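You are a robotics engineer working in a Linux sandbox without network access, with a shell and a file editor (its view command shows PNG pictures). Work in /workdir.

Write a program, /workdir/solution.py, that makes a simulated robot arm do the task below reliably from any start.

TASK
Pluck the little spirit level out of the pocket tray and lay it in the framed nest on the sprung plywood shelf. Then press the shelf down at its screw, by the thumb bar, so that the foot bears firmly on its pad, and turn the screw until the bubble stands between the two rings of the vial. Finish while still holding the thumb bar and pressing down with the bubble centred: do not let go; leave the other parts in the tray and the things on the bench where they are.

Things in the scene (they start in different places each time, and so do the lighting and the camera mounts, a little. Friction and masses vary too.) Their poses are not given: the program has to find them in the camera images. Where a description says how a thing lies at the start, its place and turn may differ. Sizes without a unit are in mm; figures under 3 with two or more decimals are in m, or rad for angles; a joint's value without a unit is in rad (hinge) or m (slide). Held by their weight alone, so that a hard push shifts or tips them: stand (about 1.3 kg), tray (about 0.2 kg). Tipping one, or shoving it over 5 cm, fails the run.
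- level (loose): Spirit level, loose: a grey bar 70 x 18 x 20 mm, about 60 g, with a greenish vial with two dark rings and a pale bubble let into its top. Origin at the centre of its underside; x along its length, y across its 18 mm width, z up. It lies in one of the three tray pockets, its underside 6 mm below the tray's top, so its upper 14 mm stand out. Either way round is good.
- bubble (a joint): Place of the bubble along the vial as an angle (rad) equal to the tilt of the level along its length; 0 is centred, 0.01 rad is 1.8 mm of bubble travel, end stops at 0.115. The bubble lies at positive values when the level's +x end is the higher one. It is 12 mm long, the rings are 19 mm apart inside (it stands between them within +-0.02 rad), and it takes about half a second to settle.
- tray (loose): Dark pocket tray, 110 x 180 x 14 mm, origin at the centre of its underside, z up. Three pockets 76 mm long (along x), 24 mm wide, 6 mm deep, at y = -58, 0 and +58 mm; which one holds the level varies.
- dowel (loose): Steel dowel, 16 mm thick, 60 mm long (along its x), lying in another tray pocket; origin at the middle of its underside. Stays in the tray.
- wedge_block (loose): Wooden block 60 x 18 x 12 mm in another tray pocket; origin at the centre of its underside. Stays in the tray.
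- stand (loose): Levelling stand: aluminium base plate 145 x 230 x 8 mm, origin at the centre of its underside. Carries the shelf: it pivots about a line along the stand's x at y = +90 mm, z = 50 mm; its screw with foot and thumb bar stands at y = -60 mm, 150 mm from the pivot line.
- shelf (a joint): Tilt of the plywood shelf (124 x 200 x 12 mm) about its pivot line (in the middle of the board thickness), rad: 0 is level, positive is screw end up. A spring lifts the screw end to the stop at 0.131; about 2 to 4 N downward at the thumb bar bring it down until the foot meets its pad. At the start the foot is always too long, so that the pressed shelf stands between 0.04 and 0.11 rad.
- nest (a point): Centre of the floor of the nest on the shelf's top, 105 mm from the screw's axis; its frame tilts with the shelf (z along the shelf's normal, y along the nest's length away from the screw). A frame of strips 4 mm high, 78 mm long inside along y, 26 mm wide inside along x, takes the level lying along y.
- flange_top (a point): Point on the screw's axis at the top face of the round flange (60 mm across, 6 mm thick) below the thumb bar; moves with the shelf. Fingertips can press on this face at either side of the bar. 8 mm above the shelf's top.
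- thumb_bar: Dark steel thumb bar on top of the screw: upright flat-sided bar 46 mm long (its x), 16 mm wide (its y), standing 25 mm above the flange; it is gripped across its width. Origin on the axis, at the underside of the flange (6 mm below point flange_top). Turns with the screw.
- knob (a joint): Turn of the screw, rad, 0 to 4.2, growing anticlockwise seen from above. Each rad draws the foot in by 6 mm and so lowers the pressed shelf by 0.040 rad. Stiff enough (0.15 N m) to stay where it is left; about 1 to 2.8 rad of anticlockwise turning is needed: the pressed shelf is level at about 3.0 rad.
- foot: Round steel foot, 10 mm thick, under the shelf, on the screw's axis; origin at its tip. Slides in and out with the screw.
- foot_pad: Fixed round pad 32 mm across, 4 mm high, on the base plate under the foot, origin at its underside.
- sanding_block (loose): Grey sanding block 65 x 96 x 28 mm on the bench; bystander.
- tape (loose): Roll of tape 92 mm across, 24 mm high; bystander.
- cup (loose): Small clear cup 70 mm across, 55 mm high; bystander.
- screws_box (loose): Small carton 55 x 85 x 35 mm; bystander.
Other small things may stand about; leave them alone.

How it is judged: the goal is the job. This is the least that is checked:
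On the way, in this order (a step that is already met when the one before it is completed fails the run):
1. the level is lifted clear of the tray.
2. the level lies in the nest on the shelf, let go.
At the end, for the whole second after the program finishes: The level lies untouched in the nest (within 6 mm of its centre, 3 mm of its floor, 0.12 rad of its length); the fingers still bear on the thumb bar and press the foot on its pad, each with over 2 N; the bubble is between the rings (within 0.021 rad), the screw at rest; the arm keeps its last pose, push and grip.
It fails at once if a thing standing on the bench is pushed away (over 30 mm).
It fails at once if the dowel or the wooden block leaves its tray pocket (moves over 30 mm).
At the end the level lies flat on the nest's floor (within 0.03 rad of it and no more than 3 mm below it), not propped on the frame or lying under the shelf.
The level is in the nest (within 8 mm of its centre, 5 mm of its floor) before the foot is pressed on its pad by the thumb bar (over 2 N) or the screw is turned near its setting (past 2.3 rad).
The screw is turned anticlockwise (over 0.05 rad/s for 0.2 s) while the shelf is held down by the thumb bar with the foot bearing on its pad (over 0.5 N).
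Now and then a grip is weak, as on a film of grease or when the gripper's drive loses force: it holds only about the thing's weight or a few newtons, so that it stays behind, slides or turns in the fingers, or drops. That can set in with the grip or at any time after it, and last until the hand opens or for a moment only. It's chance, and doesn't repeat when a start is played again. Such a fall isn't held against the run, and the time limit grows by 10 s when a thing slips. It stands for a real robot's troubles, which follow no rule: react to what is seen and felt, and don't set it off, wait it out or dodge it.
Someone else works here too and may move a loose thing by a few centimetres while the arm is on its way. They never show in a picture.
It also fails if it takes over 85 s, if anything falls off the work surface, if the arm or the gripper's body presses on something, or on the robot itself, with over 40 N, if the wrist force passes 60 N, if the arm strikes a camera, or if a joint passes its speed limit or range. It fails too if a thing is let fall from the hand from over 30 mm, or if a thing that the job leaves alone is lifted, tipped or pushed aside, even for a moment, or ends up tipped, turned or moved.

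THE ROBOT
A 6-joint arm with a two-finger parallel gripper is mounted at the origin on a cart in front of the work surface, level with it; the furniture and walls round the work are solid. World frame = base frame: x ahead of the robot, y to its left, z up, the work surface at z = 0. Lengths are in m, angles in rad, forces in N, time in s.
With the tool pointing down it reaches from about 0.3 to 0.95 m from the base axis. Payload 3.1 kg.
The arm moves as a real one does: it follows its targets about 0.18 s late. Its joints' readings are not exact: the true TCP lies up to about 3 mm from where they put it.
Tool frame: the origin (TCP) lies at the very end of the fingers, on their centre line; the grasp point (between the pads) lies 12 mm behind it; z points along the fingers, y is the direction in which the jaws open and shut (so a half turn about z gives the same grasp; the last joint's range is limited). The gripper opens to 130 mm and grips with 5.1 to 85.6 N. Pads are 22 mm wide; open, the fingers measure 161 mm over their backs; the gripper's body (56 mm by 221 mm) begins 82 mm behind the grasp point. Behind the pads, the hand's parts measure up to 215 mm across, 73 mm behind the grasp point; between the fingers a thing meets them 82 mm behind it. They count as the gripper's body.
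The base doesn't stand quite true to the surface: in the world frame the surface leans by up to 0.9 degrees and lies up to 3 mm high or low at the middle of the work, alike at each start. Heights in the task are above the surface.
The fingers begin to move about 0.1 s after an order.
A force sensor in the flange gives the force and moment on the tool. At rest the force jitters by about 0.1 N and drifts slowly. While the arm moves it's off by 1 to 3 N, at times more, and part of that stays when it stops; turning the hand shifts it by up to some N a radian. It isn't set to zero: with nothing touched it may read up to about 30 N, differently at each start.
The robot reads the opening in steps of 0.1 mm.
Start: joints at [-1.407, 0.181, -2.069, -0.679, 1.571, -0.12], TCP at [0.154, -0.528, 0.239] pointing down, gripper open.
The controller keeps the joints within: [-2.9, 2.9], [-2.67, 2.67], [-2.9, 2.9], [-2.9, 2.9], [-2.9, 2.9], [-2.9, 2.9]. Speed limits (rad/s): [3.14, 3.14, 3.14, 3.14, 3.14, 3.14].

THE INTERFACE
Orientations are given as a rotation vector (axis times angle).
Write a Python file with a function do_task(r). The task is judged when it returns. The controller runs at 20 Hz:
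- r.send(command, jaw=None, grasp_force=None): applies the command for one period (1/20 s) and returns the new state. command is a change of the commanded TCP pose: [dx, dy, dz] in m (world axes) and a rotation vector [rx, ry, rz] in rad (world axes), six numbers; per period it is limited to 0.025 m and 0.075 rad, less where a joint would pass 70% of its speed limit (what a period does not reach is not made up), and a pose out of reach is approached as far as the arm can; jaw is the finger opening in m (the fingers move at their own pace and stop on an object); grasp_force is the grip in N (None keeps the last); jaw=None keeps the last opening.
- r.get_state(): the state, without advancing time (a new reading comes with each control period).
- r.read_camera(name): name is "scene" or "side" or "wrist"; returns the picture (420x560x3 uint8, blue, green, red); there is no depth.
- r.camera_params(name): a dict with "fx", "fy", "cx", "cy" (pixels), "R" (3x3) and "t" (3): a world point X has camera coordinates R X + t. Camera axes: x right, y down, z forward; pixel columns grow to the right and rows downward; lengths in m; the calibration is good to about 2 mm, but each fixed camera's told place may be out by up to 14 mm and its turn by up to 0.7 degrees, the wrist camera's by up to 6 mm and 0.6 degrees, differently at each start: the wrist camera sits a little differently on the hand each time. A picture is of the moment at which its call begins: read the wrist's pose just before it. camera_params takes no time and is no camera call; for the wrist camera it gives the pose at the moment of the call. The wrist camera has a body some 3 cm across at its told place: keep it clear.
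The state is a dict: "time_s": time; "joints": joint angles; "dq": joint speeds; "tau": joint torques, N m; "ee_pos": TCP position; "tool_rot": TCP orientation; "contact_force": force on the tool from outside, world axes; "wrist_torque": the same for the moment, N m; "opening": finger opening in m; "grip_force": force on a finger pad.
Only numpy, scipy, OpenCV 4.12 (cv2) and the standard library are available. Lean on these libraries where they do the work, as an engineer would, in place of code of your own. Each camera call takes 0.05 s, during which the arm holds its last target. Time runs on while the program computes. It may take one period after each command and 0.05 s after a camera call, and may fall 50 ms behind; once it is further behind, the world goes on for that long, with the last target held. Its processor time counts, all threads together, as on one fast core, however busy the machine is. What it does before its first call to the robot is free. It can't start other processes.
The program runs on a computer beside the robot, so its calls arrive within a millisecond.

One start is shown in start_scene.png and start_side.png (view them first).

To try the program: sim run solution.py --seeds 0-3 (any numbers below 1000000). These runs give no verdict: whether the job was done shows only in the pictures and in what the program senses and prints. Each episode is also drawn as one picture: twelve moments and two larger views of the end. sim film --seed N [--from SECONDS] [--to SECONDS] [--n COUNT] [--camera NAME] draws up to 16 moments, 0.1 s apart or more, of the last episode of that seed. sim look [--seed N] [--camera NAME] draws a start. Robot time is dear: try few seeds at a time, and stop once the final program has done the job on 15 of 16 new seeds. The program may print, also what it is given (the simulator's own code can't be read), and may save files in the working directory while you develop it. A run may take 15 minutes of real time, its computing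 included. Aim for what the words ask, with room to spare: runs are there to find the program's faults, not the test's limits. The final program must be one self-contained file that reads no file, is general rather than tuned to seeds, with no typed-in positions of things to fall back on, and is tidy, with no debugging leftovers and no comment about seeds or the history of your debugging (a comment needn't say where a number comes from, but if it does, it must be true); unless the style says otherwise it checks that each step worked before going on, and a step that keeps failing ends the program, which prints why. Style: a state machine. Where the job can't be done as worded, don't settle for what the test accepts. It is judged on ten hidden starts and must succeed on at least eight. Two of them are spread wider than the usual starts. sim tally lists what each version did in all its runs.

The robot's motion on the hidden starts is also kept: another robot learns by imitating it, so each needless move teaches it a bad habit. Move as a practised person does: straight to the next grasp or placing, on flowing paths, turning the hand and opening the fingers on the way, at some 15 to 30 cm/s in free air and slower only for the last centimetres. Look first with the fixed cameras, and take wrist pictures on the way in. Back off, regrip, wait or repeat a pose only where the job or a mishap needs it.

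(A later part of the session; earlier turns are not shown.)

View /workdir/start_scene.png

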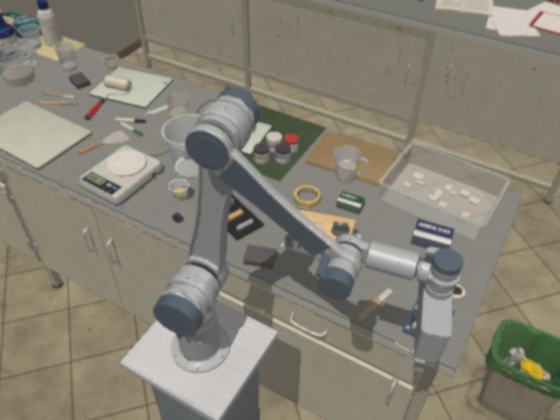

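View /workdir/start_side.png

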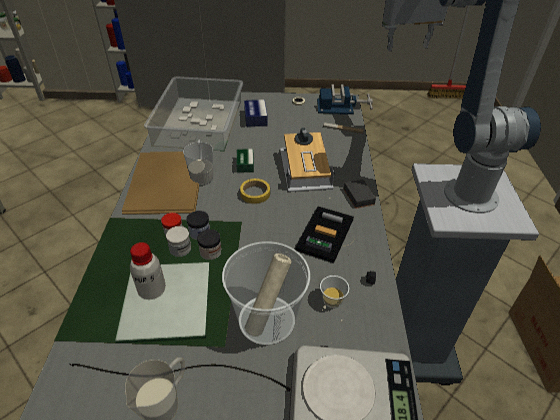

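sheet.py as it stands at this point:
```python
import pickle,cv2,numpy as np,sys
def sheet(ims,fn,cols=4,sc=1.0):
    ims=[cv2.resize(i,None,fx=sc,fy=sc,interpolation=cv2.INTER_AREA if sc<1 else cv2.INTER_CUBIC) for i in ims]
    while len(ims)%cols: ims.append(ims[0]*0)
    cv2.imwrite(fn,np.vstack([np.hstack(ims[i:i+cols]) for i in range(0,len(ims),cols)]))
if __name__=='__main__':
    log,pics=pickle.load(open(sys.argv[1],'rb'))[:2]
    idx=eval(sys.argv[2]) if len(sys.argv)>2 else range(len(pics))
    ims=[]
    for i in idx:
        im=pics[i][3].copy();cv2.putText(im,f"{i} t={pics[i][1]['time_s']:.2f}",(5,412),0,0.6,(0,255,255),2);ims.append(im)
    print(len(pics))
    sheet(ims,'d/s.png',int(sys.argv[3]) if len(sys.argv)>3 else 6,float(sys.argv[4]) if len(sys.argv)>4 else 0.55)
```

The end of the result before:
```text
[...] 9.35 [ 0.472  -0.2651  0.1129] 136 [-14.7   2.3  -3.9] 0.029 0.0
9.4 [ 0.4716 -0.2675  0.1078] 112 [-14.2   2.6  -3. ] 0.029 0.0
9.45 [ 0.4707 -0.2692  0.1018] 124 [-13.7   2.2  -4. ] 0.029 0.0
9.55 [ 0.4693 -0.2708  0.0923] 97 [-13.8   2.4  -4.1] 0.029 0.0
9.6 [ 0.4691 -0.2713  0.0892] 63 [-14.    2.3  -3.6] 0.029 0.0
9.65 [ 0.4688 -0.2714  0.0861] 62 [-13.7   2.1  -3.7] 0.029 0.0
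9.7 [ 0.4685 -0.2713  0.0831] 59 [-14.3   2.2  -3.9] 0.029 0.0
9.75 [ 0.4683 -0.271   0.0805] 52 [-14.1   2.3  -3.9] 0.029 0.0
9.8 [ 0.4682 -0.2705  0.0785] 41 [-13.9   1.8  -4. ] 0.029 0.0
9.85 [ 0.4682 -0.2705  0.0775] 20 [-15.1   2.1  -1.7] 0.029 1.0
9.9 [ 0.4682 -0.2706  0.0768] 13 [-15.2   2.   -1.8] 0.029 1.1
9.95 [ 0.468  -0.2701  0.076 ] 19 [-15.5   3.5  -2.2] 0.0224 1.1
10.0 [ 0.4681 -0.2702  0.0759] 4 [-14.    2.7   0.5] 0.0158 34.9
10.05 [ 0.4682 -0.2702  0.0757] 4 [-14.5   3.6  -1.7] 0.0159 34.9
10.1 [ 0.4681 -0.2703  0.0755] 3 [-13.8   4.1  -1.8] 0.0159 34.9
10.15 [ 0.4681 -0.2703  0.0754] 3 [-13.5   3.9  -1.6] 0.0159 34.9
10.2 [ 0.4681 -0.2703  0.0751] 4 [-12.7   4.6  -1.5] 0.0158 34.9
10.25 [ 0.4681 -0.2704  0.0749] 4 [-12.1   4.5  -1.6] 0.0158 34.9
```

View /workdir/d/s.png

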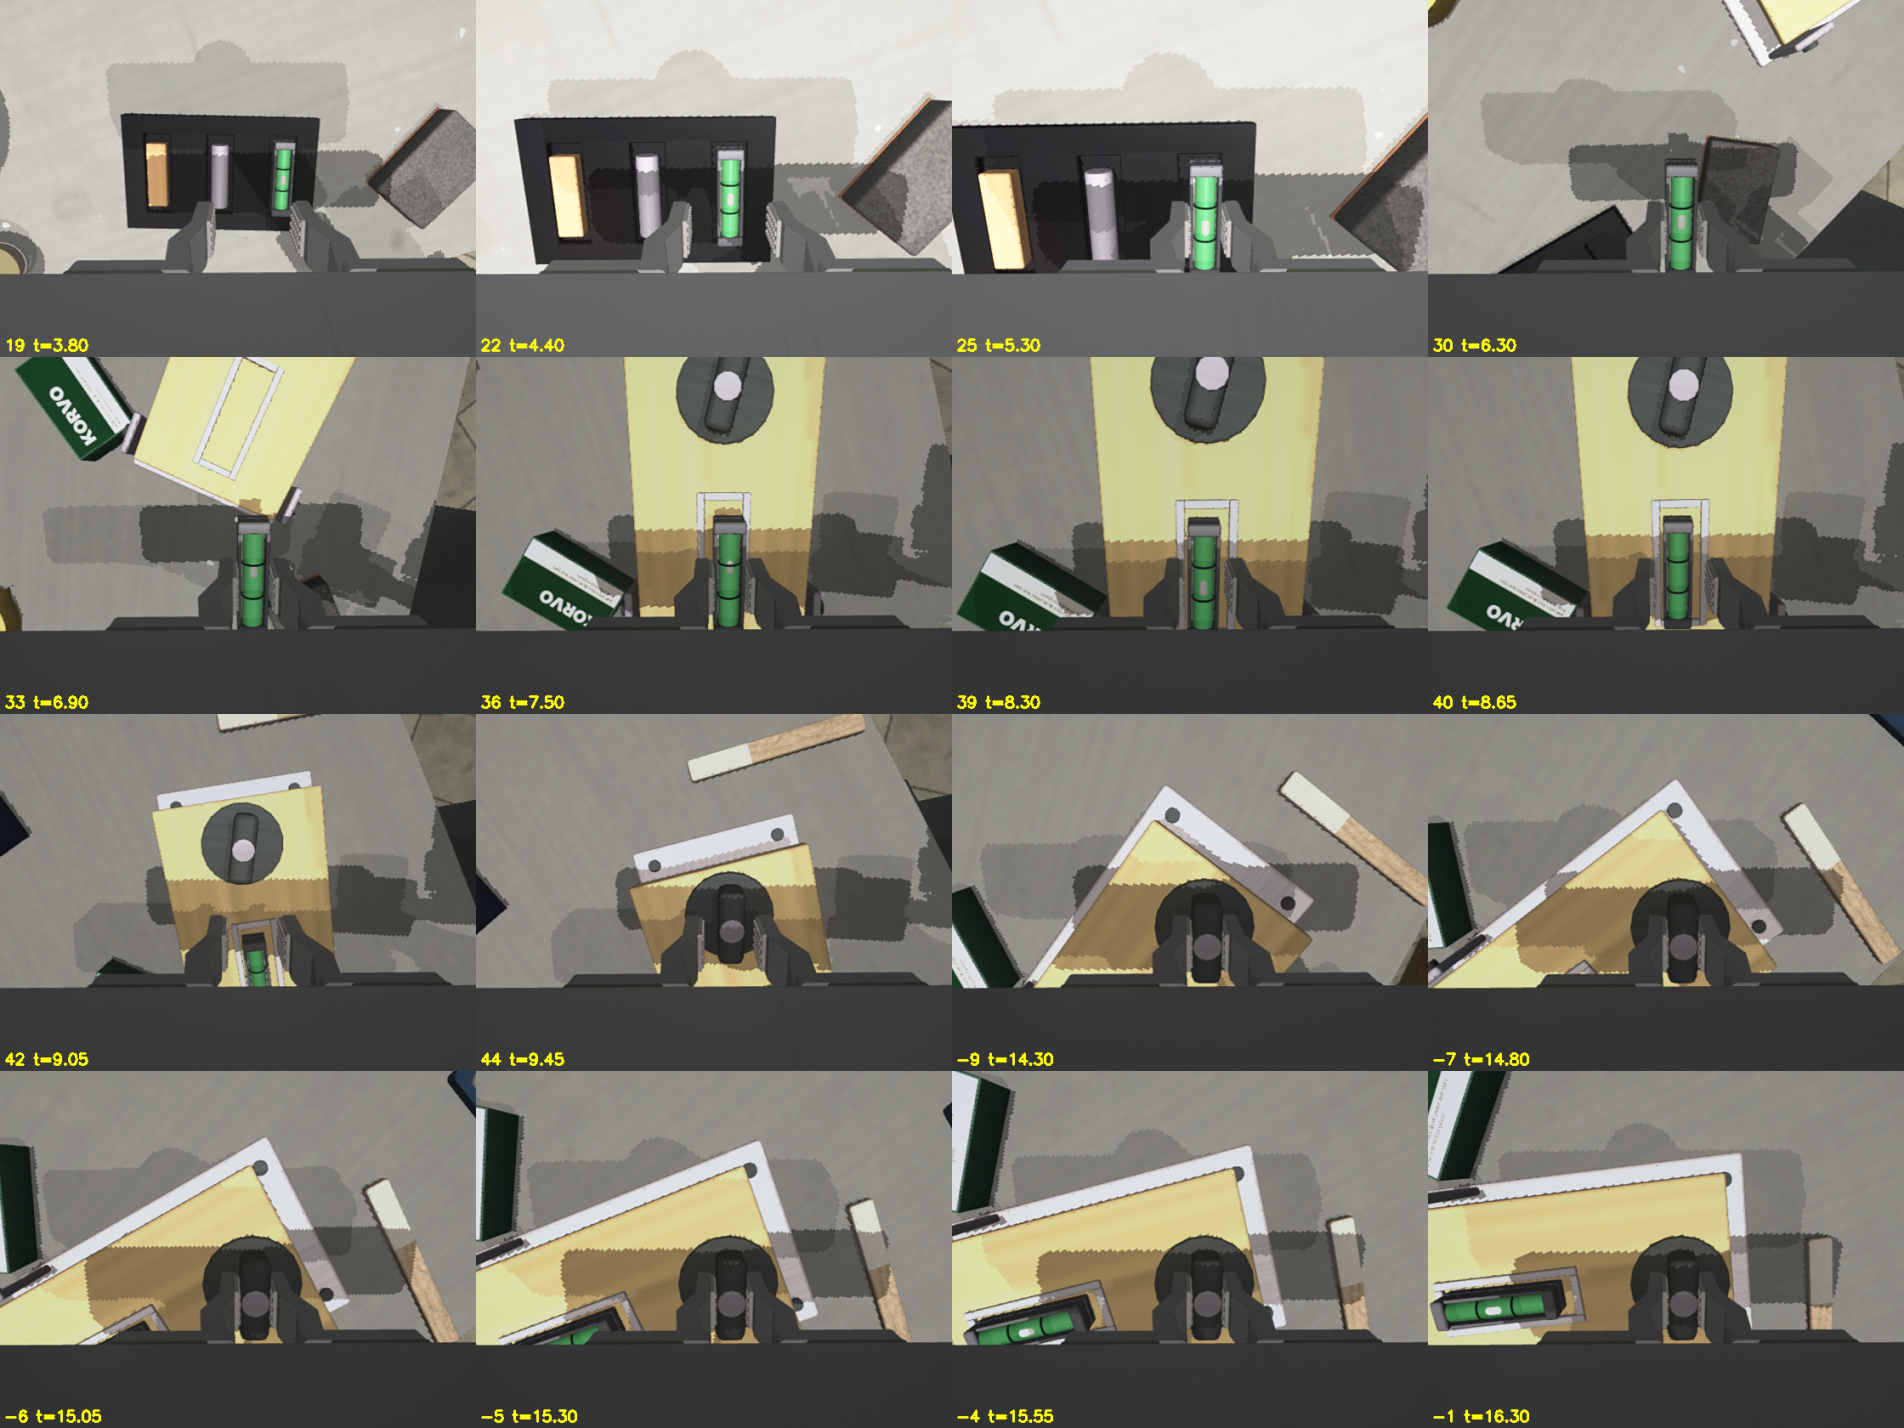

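```bash
cd /workdir; python3 -c "
import pickle,cv2,numpy as np
from sheet import sheet
log,pics,_=pickle.load(open('d/e1.pkl','rb'))
ims=[pics[i][3][185:325,265:330] for i in range(32,43)]
sheet(ims,'d/s.png',11,2.6)
"
```

View /workdir/d/s.png

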